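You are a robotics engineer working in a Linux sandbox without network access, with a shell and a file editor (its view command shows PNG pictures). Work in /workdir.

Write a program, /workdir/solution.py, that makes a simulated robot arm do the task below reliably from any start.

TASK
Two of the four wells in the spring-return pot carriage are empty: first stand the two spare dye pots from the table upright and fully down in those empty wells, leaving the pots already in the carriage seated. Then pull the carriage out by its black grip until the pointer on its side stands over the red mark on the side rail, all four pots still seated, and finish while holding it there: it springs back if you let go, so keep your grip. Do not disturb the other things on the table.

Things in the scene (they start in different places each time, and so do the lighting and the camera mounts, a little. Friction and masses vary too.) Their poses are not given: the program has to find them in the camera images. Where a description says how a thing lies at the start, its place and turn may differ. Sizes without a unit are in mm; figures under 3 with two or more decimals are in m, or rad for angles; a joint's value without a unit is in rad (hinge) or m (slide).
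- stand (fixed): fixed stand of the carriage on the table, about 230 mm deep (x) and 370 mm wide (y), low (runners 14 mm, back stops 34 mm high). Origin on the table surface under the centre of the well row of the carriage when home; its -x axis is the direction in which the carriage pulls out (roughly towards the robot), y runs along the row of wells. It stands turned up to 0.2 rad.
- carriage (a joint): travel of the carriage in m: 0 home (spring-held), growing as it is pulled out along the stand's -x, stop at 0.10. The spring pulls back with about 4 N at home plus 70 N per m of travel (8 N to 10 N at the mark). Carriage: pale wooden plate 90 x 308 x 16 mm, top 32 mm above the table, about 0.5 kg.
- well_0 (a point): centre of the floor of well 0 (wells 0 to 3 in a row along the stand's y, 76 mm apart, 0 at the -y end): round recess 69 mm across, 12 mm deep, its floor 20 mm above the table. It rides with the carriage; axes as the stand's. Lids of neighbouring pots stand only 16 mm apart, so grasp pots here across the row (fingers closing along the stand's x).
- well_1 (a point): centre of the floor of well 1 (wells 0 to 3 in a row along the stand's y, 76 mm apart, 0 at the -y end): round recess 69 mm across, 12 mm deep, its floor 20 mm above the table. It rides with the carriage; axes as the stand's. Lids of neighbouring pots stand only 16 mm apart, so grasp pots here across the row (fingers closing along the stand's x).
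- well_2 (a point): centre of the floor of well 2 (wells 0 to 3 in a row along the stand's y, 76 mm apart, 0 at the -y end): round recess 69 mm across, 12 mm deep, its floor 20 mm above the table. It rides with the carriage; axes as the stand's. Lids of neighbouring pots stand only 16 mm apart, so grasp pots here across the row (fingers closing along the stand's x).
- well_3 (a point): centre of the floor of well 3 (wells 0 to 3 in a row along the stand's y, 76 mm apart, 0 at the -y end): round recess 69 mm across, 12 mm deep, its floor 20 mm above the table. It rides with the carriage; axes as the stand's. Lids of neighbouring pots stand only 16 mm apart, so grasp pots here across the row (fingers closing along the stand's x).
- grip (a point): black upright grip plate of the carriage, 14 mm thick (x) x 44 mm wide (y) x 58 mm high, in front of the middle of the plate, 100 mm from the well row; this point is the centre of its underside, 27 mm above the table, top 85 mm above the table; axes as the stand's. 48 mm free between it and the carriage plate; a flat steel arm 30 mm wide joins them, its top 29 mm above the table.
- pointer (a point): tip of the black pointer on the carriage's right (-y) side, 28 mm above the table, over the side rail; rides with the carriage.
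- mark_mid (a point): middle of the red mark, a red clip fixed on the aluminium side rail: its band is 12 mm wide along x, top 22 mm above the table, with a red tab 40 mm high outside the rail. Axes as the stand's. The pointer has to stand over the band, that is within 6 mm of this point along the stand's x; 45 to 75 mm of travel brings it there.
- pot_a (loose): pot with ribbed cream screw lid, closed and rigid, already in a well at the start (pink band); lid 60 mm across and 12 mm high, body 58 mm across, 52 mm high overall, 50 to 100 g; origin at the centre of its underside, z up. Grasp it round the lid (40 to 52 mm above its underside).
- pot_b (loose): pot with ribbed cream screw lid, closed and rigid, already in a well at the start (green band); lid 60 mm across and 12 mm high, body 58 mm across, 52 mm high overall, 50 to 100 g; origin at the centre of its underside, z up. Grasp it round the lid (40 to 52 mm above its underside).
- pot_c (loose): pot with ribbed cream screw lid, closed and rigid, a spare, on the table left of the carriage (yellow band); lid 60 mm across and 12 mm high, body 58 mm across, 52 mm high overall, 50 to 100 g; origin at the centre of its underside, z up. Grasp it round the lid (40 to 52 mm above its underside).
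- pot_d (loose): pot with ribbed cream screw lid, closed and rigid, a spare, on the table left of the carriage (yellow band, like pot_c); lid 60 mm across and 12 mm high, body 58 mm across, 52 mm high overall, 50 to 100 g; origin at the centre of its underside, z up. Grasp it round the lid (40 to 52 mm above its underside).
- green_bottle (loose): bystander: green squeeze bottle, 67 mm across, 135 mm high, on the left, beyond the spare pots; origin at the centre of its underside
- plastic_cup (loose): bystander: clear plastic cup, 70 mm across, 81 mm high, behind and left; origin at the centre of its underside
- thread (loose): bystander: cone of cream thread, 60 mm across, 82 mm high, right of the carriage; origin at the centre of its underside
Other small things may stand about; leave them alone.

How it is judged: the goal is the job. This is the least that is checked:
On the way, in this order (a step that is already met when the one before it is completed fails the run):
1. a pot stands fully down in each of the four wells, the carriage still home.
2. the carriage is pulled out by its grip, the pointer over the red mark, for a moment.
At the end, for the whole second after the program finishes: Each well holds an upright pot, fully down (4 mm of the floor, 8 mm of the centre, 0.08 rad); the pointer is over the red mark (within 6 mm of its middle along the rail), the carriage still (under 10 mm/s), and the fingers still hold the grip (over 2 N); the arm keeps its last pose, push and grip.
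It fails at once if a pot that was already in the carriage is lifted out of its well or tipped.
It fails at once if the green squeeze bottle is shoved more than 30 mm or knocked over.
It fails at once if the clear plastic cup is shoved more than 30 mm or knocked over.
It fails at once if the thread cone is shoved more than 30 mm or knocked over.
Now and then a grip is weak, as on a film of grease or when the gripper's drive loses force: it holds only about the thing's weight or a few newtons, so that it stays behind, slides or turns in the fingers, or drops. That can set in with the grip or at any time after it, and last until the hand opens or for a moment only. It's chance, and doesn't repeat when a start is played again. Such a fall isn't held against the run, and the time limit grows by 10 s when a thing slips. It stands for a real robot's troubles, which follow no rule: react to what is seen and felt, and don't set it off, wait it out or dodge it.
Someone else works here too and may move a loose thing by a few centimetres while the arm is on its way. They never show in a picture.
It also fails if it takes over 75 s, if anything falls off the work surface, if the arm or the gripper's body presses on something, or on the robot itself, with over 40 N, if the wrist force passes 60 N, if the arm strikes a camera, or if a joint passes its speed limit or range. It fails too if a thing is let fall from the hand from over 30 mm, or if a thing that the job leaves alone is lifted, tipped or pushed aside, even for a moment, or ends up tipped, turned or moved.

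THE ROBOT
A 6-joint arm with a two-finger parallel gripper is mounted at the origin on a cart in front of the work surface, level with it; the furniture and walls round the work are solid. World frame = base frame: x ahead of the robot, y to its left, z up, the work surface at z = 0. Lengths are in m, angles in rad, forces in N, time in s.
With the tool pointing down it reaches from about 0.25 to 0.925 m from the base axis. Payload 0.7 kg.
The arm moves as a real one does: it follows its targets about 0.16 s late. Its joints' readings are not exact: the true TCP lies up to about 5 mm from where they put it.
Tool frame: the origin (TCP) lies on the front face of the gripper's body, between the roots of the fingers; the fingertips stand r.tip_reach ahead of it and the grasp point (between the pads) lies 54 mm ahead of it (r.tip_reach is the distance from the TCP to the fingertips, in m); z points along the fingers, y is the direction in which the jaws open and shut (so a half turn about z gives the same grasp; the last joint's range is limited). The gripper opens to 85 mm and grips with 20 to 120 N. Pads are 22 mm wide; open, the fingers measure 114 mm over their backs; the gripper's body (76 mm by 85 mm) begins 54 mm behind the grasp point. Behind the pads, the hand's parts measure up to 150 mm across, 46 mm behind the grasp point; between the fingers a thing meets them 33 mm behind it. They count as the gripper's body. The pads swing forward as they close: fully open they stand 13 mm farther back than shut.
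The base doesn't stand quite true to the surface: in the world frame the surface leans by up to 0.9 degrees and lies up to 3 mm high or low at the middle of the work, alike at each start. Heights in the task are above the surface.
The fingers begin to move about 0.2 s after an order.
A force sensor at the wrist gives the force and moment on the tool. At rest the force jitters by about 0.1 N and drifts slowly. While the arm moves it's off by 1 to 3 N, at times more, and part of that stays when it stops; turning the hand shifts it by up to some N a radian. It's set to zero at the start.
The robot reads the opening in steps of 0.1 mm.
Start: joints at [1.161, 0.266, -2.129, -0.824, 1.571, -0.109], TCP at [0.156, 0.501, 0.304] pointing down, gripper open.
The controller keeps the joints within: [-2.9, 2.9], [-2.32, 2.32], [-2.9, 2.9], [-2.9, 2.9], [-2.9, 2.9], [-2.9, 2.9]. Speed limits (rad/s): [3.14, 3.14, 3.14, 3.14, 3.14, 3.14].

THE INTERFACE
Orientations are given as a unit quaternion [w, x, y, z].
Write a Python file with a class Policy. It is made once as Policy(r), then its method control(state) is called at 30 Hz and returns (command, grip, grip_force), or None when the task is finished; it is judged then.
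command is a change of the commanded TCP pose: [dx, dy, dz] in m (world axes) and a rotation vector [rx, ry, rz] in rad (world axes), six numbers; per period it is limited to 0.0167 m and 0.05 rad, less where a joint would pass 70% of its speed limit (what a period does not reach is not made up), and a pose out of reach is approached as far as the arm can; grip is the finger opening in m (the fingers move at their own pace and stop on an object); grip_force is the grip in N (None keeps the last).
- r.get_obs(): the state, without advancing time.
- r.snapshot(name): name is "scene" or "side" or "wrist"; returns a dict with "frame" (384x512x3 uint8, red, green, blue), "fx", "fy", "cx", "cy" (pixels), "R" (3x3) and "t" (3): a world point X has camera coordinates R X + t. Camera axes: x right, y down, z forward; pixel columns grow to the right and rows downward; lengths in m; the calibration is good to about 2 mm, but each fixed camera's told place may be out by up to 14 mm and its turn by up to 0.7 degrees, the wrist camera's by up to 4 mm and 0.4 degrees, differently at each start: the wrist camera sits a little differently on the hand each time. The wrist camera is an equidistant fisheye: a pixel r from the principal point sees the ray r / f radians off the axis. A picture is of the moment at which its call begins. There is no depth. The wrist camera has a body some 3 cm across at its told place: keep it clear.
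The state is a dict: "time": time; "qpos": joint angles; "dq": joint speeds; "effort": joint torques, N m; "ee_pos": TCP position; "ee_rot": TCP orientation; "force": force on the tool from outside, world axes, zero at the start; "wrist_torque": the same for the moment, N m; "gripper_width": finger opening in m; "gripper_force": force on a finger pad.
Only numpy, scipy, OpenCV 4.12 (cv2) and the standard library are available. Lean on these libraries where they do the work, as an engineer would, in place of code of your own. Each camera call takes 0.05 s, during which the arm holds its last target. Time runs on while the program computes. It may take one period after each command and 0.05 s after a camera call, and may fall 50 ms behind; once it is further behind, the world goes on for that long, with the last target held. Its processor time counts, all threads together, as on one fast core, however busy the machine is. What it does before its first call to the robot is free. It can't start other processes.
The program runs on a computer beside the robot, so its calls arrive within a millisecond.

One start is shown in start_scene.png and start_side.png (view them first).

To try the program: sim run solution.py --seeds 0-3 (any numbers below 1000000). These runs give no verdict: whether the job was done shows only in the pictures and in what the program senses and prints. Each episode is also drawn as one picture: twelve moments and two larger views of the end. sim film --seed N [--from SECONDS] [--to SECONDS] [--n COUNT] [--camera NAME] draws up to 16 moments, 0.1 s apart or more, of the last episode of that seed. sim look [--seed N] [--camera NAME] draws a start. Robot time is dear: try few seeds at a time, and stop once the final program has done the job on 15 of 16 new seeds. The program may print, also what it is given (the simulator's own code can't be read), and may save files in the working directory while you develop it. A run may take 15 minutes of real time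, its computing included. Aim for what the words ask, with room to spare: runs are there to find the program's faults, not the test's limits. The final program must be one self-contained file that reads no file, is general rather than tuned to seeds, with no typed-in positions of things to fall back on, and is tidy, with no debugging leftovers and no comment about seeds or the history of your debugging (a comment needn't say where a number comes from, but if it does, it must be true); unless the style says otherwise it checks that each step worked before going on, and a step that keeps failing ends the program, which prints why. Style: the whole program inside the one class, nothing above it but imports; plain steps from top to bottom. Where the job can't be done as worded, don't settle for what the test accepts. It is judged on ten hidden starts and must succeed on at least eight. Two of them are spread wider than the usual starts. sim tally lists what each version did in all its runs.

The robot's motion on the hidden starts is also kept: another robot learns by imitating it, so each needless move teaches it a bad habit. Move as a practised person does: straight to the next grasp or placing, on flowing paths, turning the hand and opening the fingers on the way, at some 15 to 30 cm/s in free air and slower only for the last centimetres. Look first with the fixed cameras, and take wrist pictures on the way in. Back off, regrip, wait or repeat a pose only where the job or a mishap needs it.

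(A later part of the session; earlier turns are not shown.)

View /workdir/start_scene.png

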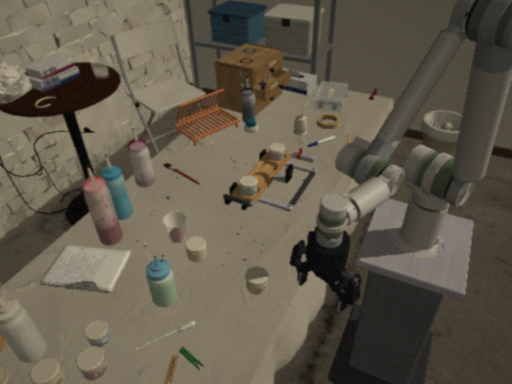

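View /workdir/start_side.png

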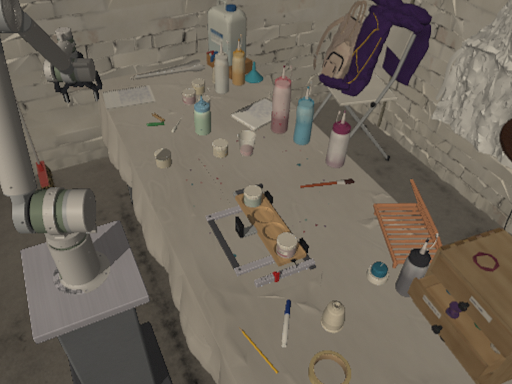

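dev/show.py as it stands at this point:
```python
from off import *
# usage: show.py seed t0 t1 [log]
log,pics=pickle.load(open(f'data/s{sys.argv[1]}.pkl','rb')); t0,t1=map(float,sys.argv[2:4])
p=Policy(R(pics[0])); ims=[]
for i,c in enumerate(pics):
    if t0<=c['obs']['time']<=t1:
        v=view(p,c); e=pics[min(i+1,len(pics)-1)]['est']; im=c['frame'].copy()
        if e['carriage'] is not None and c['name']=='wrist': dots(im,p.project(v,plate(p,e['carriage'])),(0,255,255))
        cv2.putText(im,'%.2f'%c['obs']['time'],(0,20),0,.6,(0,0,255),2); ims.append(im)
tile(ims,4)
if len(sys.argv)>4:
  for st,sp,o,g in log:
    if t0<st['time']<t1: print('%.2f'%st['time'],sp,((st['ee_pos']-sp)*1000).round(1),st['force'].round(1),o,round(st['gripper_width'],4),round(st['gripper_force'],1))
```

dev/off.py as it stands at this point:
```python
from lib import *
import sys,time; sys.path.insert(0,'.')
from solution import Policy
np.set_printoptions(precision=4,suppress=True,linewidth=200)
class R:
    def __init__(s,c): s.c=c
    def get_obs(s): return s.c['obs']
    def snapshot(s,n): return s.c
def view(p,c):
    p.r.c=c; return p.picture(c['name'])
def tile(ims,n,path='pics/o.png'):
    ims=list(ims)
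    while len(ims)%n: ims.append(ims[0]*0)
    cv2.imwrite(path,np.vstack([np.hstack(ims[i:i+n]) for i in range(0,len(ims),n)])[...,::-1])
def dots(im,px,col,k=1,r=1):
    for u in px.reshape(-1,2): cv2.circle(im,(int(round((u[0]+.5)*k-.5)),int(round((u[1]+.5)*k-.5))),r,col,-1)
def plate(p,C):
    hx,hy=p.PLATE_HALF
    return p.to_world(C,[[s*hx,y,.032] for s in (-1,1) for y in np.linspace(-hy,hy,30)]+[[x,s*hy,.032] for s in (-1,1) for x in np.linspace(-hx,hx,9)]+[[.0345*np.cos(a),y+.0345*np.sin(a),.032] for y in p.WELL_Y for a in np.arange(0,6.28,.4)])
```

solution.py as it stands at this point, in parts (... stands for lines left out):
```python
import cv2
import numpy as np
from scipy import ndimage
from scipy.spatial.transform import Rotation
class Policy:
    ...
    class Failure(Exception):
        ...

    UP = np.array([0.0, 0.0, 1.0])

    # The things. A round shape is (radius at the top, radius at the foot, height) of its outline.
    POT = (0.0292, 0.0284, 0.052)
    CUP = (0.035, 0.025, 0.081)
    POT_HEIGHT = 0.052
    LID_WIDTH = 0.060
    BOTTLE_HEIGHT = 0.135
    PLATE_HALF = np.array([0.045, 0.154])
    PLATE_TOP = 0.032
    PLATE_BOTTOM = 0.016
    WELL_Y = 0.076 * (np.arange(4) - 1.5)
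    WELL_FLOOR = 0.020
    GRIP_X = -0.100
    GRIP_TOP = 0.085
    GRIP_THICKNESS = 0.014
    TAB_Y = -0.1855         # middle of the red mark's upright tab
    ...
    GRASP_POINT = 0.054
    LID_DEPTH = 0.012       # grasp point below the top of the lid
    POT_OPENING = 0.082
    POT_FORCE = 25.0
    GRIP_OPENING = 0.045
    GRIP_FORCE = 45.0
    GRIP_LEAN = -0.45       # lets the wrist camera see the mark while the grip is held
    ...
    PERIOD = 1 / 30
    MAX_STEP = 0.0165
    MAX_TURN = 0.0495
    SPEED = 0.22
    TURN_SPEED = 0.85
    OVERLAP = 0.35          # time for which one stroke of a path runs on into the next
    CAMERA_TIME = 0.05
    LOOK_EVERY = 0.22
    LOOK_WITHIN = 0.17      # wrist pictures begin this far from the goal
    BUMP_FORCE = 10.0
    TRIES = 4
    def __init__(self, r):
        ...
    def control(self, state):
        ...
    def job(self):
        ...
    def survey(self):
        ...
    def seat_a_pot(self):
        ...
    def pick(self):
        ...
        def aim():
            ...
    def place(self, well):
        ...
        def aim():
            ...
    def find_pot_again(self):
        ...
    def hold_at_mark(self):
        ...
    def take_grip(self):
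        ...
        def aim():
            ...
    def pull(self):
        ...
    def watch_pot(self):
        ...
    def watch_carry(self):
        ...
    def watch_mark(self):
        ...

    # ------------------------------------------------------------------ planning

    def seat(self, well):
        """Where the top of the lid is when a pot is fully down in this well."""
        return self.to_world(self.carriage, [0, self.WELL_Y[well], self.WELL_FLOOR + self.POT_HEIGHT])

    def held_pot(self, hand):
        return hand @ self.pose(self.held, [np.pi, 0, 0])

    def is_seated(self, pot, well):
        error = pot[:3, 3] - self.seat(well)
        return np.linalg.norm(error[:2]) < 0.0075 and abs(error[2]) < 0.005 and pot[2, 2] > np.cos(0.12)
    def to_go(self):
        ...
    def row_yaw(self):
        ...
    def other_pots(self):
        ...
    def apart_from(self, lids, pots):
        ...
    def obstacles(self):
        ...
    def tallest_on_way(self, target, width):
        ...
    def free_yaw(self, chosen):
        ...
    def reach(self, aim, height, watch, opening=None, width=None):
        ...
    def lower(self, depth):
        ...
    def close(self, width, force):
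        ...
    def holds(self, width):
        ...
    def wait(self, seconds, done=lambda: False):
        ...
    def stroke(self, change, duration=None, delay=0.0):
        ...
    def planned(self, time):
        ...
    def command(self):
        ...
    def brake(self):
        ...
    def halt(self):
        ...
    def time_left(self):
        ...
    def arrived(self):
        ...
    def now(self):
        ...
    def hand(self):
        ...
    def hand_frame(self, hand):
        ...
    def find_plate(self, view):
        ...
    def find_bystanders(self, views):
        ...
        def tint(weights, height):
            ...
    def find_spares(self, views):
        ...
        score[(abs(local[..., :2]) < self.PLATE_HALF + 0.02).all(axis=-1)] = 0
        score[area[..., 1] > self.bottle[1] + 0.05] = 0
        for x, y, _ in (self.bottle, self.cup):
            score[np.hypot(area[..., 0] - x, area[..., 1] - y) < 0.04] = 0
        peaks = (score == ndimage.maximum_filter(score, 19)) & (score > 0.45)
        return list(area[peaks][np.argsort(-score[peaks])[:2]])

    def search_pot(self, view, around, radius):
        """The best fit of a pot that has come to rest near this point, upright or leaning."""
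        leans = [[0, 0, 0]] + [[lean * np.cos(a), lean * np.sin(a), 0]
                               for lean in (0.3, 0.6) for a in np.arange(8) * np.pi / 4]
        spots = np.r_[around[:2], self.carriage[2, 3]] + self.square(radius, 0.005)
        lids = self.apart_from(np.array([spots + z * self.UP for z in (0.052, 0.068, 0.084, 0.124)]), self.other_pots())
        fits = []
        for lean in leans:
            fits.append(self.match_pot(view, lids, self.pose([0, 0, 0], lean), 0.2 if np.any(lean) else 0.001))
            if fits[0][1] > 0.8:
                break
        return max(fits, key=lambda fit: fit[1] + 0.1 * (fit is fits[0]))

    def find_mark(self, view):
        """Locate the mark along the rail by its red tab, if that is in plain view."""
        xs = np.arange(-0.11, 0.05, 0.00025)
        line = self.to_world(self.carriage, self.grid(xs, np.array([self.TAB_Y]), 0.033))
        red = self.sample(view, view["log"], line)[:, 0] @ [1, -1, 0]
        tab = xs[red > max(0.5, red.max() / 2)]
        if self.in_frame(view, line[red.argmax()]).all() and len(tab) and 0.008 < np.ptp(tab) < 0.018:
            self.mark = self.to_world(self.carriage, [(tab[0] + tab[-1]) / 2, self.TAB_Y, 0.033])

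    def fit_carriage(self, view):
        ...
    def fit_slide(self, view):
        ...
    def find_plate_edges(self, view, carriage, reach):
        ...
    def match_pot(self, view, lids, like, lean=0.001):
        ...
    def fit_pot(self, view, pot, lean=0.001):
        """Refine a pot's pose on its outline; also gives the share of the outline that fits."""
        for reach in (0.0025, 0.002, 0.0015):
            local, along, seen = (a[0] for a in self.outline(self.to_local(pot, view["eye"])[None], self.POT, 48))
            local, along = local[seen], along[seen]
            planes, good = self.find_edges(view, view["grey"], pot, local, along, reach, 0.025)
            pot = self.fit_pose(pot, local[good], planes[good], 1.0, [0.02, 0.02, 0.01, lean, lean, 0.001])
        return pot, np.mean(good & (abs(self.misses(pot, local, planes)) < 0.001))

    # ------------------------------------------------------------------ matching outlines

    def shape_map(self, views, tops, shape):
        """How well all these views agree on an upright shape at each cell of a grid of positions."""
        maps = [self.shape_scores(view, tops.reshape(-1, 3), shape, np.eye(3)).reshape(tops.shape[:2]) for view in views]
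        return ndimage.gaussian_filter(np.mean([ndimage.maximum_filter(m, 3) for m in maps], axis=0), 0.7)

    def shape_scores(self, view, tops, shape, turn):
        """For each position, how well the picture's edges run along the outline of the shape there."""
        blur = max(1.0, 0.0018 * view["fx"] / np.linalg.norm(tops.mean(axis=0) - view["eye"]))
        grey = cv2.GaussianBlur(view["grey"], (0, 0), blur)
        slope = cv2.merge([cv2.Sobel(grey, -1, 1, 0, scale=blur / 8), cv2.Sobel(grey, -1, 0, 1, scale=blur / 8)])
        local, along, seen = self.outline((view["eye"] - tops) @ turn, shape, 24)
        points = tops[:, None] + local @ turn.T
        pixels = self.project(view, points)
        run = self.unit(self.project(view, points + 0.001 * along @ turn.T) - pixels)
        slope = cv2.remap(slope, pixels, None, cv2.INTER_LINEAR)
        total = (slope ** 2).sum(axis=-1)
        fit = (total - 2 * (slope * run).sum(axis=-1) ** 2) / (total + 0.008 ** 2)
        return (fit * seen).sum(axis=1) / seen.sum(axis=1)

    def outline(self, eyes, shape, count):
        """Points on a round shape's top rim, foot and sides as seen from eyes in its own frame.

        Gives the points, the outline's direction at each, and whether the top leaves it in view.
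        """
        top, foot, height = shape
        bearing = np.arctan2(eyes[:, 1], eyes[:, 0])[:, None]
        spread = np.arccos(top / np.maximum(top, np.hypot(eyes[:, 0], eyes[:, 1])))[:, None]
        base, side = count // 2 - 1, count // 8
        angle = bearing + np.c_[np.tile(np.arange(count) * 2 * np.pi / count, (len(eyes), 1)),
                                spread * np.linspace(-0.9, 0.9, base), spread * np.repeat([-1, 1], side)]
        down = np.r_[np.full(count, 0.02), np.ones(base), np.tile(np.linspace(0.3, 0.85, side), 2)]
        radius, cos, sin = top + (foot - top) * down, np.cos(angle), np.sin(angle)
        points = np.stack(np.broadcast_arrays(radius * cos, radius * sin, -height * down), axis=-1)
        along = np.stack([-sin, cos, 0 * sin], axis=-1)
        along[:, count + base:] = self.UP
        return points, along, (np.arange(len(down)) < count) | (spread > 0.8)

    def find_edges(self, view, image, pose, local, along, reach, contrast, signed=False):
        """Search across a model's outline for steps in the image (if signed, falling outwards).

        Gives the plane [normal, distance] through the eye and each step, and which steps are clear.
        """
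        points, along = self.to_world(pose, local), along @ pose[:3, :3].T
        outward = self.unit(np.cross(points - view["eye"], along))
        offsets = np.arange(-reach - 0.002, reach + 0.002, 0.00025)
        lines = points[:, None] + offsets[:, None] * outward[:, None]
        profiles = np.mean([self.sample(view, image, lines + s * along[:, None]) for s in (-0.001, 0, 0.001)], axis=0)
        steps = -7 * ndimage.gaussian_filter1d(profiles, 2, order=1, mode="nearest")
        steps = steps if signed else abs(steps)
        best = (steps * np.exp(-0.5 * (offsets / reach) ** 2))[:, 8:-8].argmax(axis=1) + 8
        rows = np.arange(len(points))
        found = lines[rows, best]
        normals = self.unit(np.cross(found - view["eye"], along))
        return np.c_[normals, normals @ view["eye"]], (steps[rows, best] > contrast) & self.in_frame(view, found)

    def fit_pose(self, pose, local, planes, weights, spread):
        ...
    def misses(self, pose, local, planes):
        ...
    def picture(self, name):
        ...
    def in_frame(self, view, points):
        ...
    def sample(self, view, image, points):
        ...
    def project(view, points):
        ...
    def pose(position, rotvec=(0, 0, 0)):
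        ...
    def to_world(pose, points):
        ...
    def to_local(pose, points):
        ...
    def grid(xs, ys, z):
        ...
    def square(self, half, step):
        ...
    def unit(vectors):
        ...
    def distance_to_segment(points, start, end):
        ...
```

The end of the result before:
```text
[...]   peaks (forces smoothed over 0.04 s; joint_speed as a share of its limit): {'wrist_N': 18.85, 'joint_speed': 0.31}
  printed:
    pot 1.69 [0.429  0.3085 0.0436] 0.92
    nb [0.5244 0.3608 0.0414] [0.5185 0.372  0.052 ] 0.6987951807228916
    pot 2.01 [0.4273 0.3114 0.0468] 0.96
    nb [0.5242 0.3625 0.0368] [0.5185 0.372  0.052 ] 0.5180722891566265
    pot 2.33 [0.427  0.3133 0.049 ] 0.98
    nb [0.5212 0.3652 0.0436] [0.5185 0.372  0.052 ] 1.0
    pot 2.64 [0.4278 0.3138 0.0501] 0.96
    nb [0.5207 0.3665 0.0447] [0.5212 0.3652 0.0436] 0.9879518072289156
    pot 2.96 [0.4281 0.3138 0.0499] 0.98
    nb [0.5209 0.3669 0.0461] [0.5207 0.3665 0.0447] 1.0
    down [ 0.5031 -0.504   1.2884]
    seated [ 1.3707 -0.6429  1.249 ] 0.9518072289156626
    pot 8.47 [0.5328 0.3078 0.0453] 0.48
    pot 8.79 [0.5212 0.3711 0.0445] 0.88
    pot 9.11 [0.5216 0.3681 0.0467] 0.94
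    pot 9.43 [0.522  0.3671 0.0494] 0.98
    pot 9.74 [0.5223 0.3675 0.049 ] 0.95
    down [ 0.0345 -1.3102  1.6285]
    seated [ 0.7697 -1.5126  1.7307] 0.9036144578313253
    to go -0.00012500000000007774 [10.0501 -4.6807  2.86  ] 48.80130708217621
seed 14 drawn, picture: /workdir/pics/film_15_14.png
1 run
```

```bash
cd /workdir; python3 dev/show.py 8 4.9 13
```

View /workdir/pics/o.png

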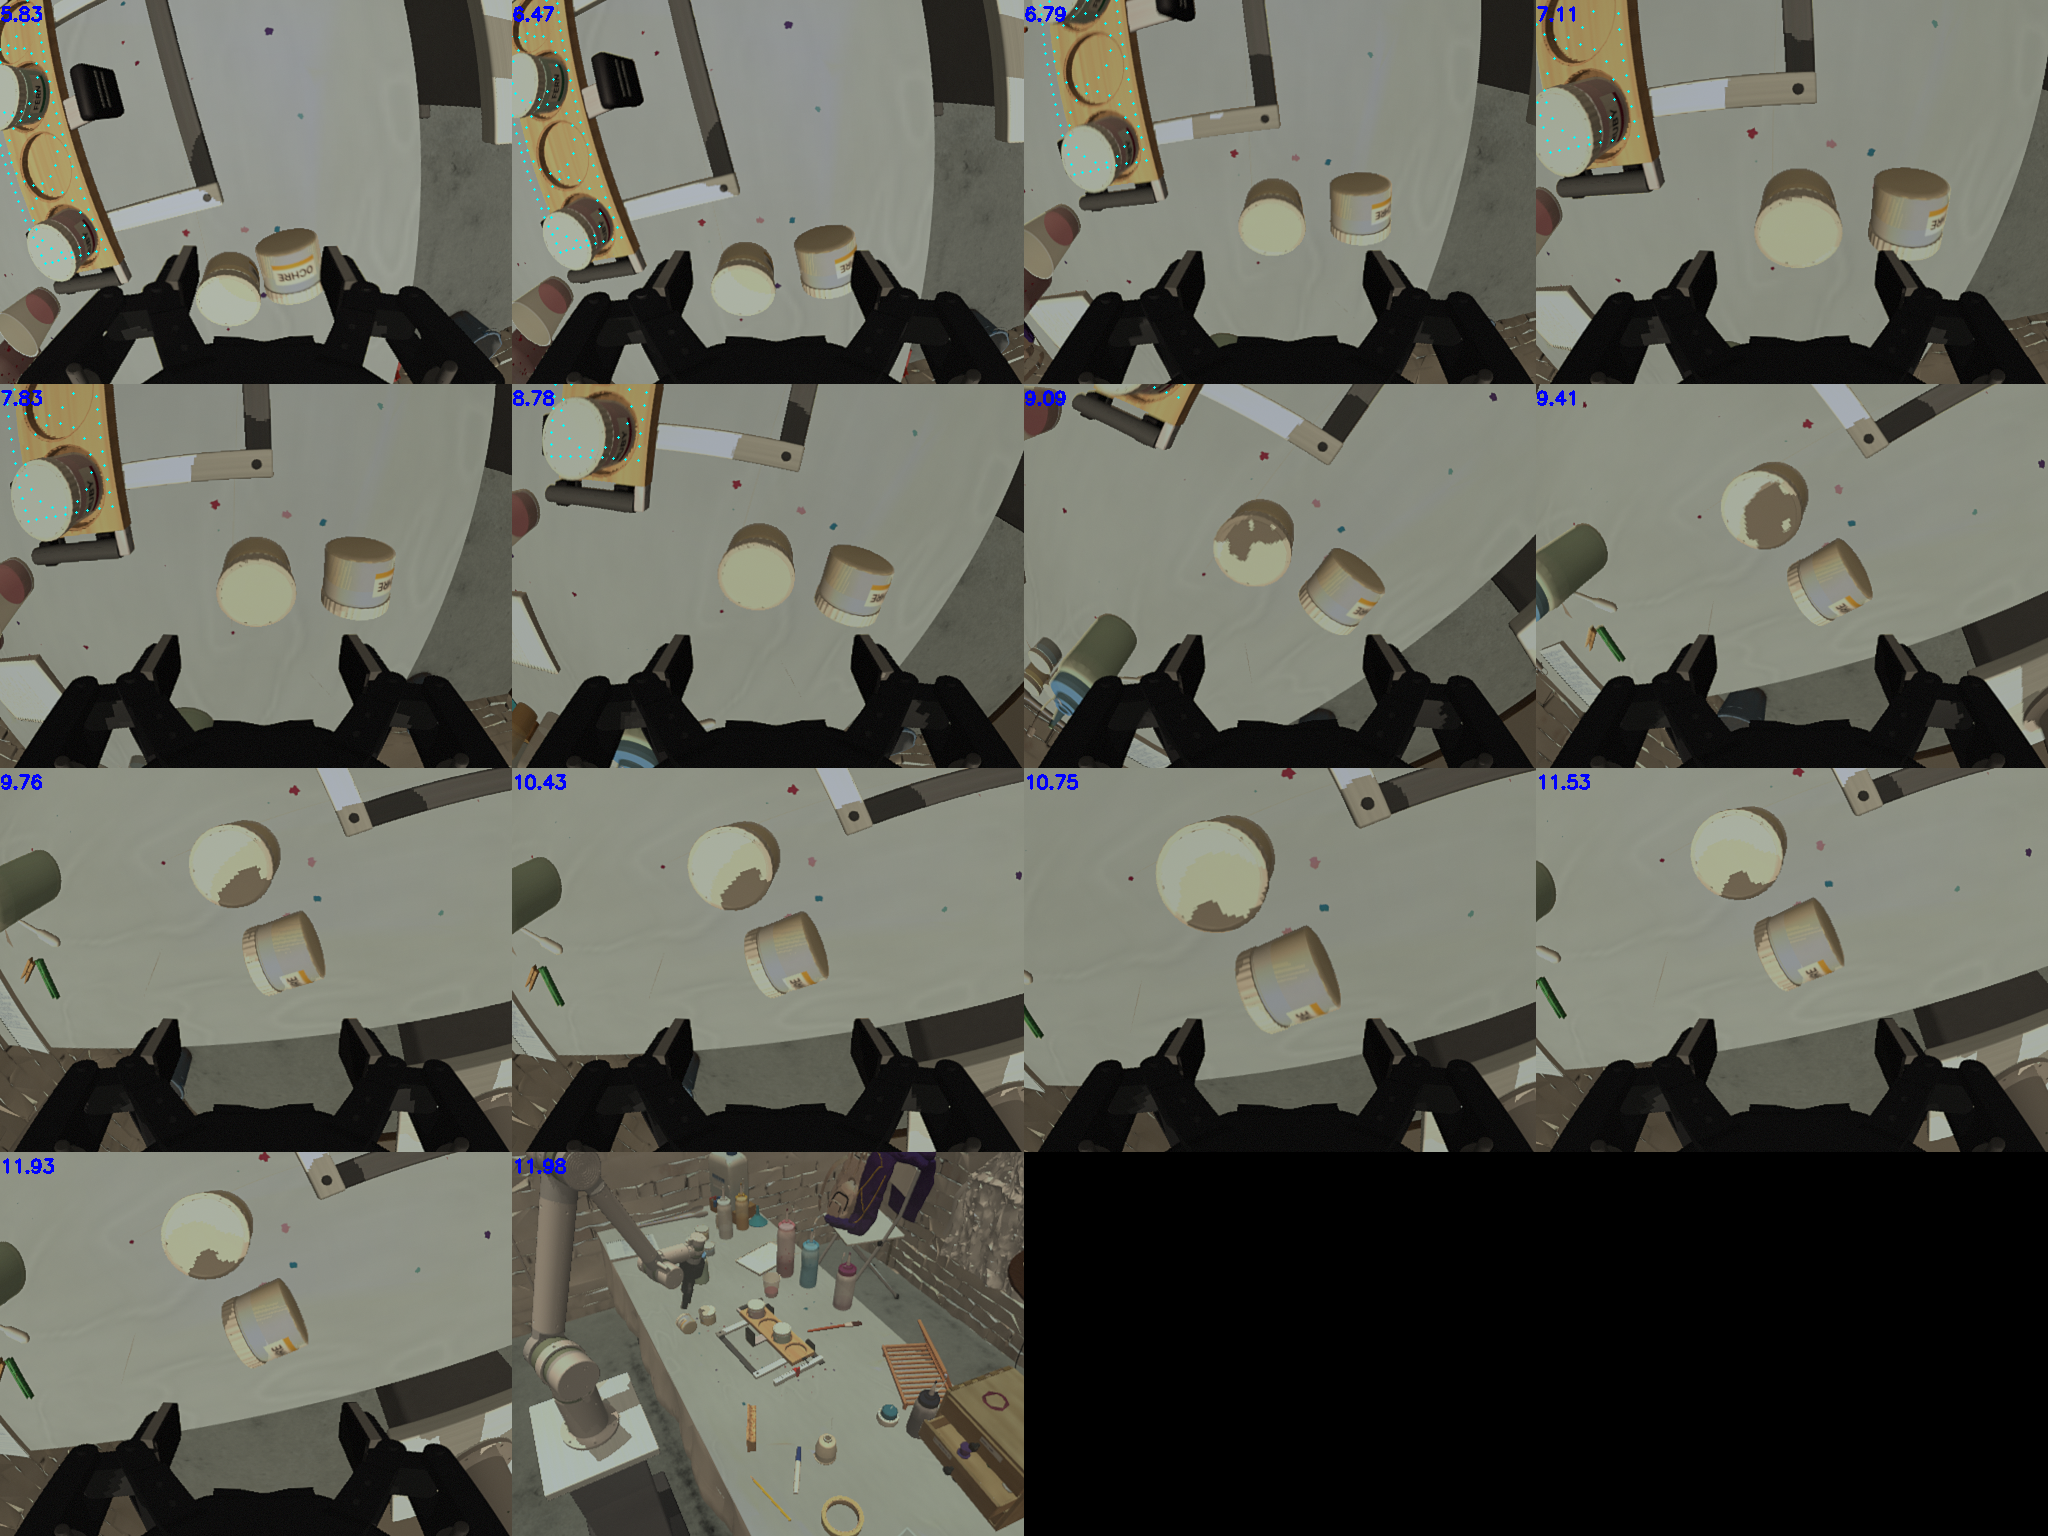

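```bash
cd /workdir; cp data/s8.pkl data/sdrop8.pkl; python3 - <<'E'
s=open('solution.py').read()
def rep(a,b):
    global s
    assert s.count(a)==1,(s.count(a),a)
    s=s.replace(a,b)
def block(a,b,new):
    global s
    i=s.index(a); j=s.index(b,i); s=s[:i]+new+s[j:]
block('    def outline','    def find_edges','''    def outline(self, eyes, shape, count):
        """Points on a round shape's rims and sides, the outline's direction there, and which show.

        The eyes are given in the shape's frame. The lower edge of the lid counts only in a view
        from the side, where it tells the two ends of a pot apart.
        """
        top, foot, height = shape
        distance, above = np.hypot(eyes[:, :1], eyes[:, 1:2]), eyes[:, 2:]
        spread = np.arccos(top / np.maximum(top, distance))
        ring = np.linspace(-np.pi, np.pi, count, endpoint=False)
        arc = ring[abs(ring) < 1.1]
        flanks = np.repeat([-1, 1], count // 8)
        down = np.r_[np.full(count, 0.02), np.ones(count), np.full(len(arc), self.LID_HEIGHT / height),
                     np.tile(np.linspace(0.3, 0.85, count // 8), 2)]
        angle = np.arctan2(eyes[:, 1:2], eyes[:, :1]) + np.c_[np.tile(np.r_[ring, ring, arc], (len(eyes), 1)), spread * flanks]
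        radius, cos, sin = top + (foot - top) * down, np.cos(angle), np.sin(angle)
        points = np.stack(np.broadcast_arrays(radius * cos, radius * sin, -height * down), axis=-1)
        along = np.stack([-sin, cos, 0 * sin], axis=-1)
        along[:, -len(flanks):] = self.UP
        near_side = (abs(ring) < 0.92 * spread) & (spread > 0.8)
        return points, along, np.c_[near_side | (above > 0), near_side | (above < -height),
                                    np.tile(above < 0.55 * distance, len(arc)), np.tile(spread > 0.8, len(flanks))]

''')
rep("    LID_WIDTH = 0.060\n","    LID_WIDTH = 0.060\n    LID_HEIGHT = 0.012\n")
rep("[0.02, 0.02, 0.01, lean, lean, 0.001]","[0.02, 0.02, 0.01, lean, lean, lean]")
block('    def search_pot','    def find_mark','''    def search_pot(self, view, around, radius):
        """The pot that has come to rest near this point, upright, leaning or lying; or None."""
        spots = np.r_[around[:2], self.carriage[2, 3]] + self.square(radius, 0.006).reshape(-1, 3)
        found = []
        for lean, headings in ((0, 1), (0.3, 8), (0.6, 10), (1.1, 16), (np.pi / 2, 24)):
            for heading in np.arange(headings) * 2 * np.pi / headings:
                like = self.pose([0, 0, 0], [lean * np.cos(heading), lean * np.sin(heading), 0])
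                lids = spots + self.POT_HEIGHT / 2 * like[:3, 2] + self.middle_height(lean) * self.UP
                supports = (0, self.WELL_FLOOR, self.PLATE_TOP, self.seat(0)[2]) if lean == 0 else (0.003, 0.024)
                lids = self.apart_from(np.array([lids + z * self.UP for z in supports]), self.other_pots())
                pot, _ = self.match_pot(view, lids, like, 0.15 if lean else 0.001)
                if len(self.apart_from(self.middle(pot) + self.POT_HEIGHT / 2 * self.UP, self.other_pots())):
                    found.append((self.shape_scores(view, pot[None, :3, 3], self.POT, pot[:3, :3], 0.0007)[0], pot))
        self.found = found
        return max(found, key=lambda fit: fit[0])

''')
rep("def shape_scores(self, view, tops, shape, turn):","def shape_scores(self, view, tops, shape, turn, slack=0.0018):")
rep("blur = max(1.0, 0.0018 *","blur = max(1.0, slack *")
rep('''    def held_pot(''','''    def middle(self, pot):
        return self.to_world(pot, -self.POT_HEIGHT / 2 * self.UP)

    def middle_height(self, lean):
        """Height of a pot's middle above its lowest point."""
        return self.POT_HEIGHT / 2 * np.cos(lean) + self.LID_WIDTH / 2 * np.sin(lean)

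    def held_pot(''')
open('solution.py','w').write(s)
E
cat > dev/t9.py <<'E'
from off import *
def draw(p,v,pot,col,im):
    local, along, seen = (a[0] for a in p.outline(p.to_local(pot, v["eye"])[None], p.POT, 48))
    dots(im,p.project(v,p.to_world(pot,local[seen])),col); dots(im,p.project(v,pot[:3,3]),col,r=3)
def run(name,times,spares,filled,rad=.09):
    log,pics=pickle.load(open(f'data/s{name}.pkl','rb')); p=Policy(R(pics[0])); p.spares=[np.array(x) for x in spares]; p.filled=filled; p.cup=np.array([.8,.3,.08]); p.bottle=np.array([.5,.6,.135])
    for t,around in times:
        c=min(pics,key=lambda c:abs(c['obs']['time']-t)); v=view(p,c); p.carriage=c['est']['carriage']
        t0=time.process_time(); sc,pot=p.search_pot(v,np.array(around),rad)
        print(name,t,'%.2fs'%(time.process_time()-t0),'upright %.2f'%p.found[0][0],p.found[0][1][:3,3])
        for s,q in sorted(p.found,key=lambda f:-f[0])[:5]: print('   %.2f'%s,p.middle(q),q[:3,2].round(2))
        im=c['frame'].copy(); draw(p,v,pot,(255,0,0),im); ims.append(im)
ims=[]
if __name__=='__main__':
    run('drop8',[(t,(.42,.21)) for t in (5.83,6.47,6.79,7.83,9.09,9.76)],[(.468,.262,.048)],{1,3})
    run('12',[(11.6,(.68,.17))],[],{0,2,3})
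    run('20',[(2.7,(.37,.27)),(3.0,(.37,.27))],[],{2,3})
    run('2',[(2.7,(.46,.33)),(3.03,(.46,.33)),(3.35,(.46,.33))],[],{0,2})
    tile(ims,4)
E
python3 dev/t9.py
```

View /workdir/pics/o.png

```text
drop8 5.83 1.55s upright 0.46 [0.4094 0.2467 0.0485]
   0.76 [0.4079 0.2477 0.022 ] [-0.1   0.99  0.05]
   0.73 [0.4078 0.2477 0.022 ] [-0.13  0.99  0.06]
   0.63 [0.4107 0.2437 0.0275] [ 0.08 -0.99 -0.07]
   0.54 [0.4114 0.2301 0.0456] [ 0.22 -0.26  0.94]
   0.51 [0.4667 0.2404 0.0627] [ 0.04 -0.29  0.96]
drop8 6.47 1.59s upright 0.45 [0.3874 0.2483 0.0586]
   0.70 [0.3852 0.2547 0.0245] [-0.19  0.98  0.04]
   0.69 [0.3864 0.2577 0.0201] [-0.11  0.99  0.01]
   0.61 [0.3854 0.2552 0.0229] [ 0.16 -0.99 -0.04]
   0.60 [0.3866 0.2569 0.0201] [ 0.09 -0.99 -0.03]
   0.58 [0.4741 0.2379 0.0597] [-0.59 -0.29  0.75]
drop8 6.79 1.59s upright 0.38 [0.3859 0.2617 0.037 ]
   0.77 [0.3845 0.2571 0.0207] [-0.12  0.99  0.02]
   0.77 [0.3845 0.2569 0.021 ] [-0.13  0.99  0.02]
   0.70 [0.3847 0.2562 0.0209] [ 0.11 -0.99 -0.03]
   0.57 [0.3831 0.2579 0.0186] [ 0.21 -0.98  0.04]
   0.57 [0.4928 0.1282 0.0704] [-0.99 -0.12 -0.02]
drop8 7.83 1.68s upright 0.46 [0.3818 0.258  0.0445]
   0.80 [0.3844 0.256  0.0225] [-0.12  0.99  0.02]
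   0.78 [0.3844 0.256  0.0225] [-0.14  0.99  0.02]
   0.64 [0.3847 0.255  0.0231] [ 0.11 -0.99 -0.03]
   0.49 [0.3958 0.2422 0.0448] [ 0.22 -0.27  0.94]
   0.46 [0.3818 0.258  0.0185] [-0.  0.  1.]
drop8 9.09 1.70s upright 0.43 [0.3812 0.2581 0.0423]
   0.78 [0.3826 0.2558 0.0212] [-0.13  0.99  0.03]
   0.76 [0.3824 0.2558 0.0212] [-0.12  0.99  0.02]
   0.64 [0.3831 0.2547 0.0222] [ 0.12 -0.99 -0.03]
   0.60 [0.3907 0.247  0.0386] [ 0.28 -0.22  0.94]
   0.55 [0.3816 0.2552 0.0211] [ 0.17 -0.98 -0.03]
drop8 9.76 1.61s upright 0.49 [0.3806 0.2555 0.0419]
   0.73 [0.3816 0.2543 0.0215] [-0.12  0.99  0.01]
   0.73 [0.3817 0.2542 0.0218] [-0.13  0.99  0.01]
   0.59 [0.5038 0.1462 0.0842] [-0.99 -0.11  0.12]
   0.58 [0.3826 0.253  0.0231] [ 0.1  -0.99 -0.02]
   0.58 [0.386  0.2499 0.0298] [ 0.32 -0.08  0.94]
12 11.6 1.79s upright 0.70 [0.7566 0.2236 0.0734]
   0.88 [0.6905 0.1676 0.034 ] [-0.27 -0.2   0.94]
   0.86 [0.6922 0.1714 0.0257] [-0.24 -0.13  0.96]
   0.83 [0.6865 0.1683 0.0273] [-0.   -0.03  1.  ]
   0.82 [0.6867 0.1683 0.0272] [-0.01 -0.02  1.  ]
   0.81 [0.6853 0.1684 0.028 ] [ 0.05 -0.04  1.  ]
20 2.7 1.81s upright 0.92 [0.3654 0.2779 0.0447]
   0.92 [0.3654 0.2779 0.0187] [ 0. -0.  1.]
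   0.91 [0.3673 0.2791 0.0202] [-0.06 -0.07  1.  ]
   0.90 [0.365  0.2769 0.0206] [0.06 0.03 1.  ]
   0.87 [0.366  0.277  0.0199] [-0.01  0.03  1.  ]
   0.86 [0.36   0.2821 0.0238] [ 0.31 -0.21  0.93]
20 3.0 1.91s upright 0.93 [0.3662 0.2786 0.0455]
   0.93 [0.3662 0.2786 0.0195] [ 0. -0.  1.]
   0.82 [0.3681 0.2837 0.0215] [-0.09 -0.25  0.96]
   0.82 [0.3643 0.2772 0.0216] [0.1  0.03 0.99]
   0.76 [0.3668 0.2785 0.0186] [-0.09  0.06  0.99]
   0.75 [0.3679 0.284  0.0298] [ 0.04 -0.44  0.9 ]
2 2.7 1.87s upright 0.92 [0.4661 0.3356 0.0425]
   0.93 [0.4702 0.3351 0.0184] [-0.19  0.03  0.98]
   0.92 [0.4661 0.3356 0.0165] [-0. -0.  1.]
   0.90 [0.4692 0.3331 0.0201] [-0.17  0.13  0.98]
   0.87 [0.4627 0.3351 0.0186] [0.16 0.03 0.99]
   0.86 [0.4659 0.3314 0.0185] [0.   0.2  0.98]
2 3.03 1.80s upright 0.71 [0.4661 0.3356 0.0381]
   0.80 [0.4627 0.3386 0.0237] [ 0.2  -0.17  0.96]
   0.79 [0.4631 0.3417 0.0254] [ 0.18 -0.32  0.93]
   0.76 [0.4664 0.3429 0.0268] [ 0.03 -0.39  0.92]
   0.71 [0.4661 0.3356 0.0121] [-0. -0.  1.]
   0.71 [0.462  0.3391 0.0251] [ 0.23 -0.2   0.95]
2 3.35 1.75s upright 0.45 [0.4661 0.3313 0.0524]
   0.69 [0.4666 0.3355 0.0238] [0.09 0.03 1.  ]
   0.69 [0.4691 0.3359 0.023 ] [-0.07  0.03  1.  ]
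   0.64 [0.4664 0.341  0.0312] [-0.01 -0.52  0.85]
   0.63 [0.4606 0.337  0.0347] [ 0.37 -0.33  0.87]
   0.62 [0.4756 0.3369 0.0347] [-0.39 -0.34  0.86]
```

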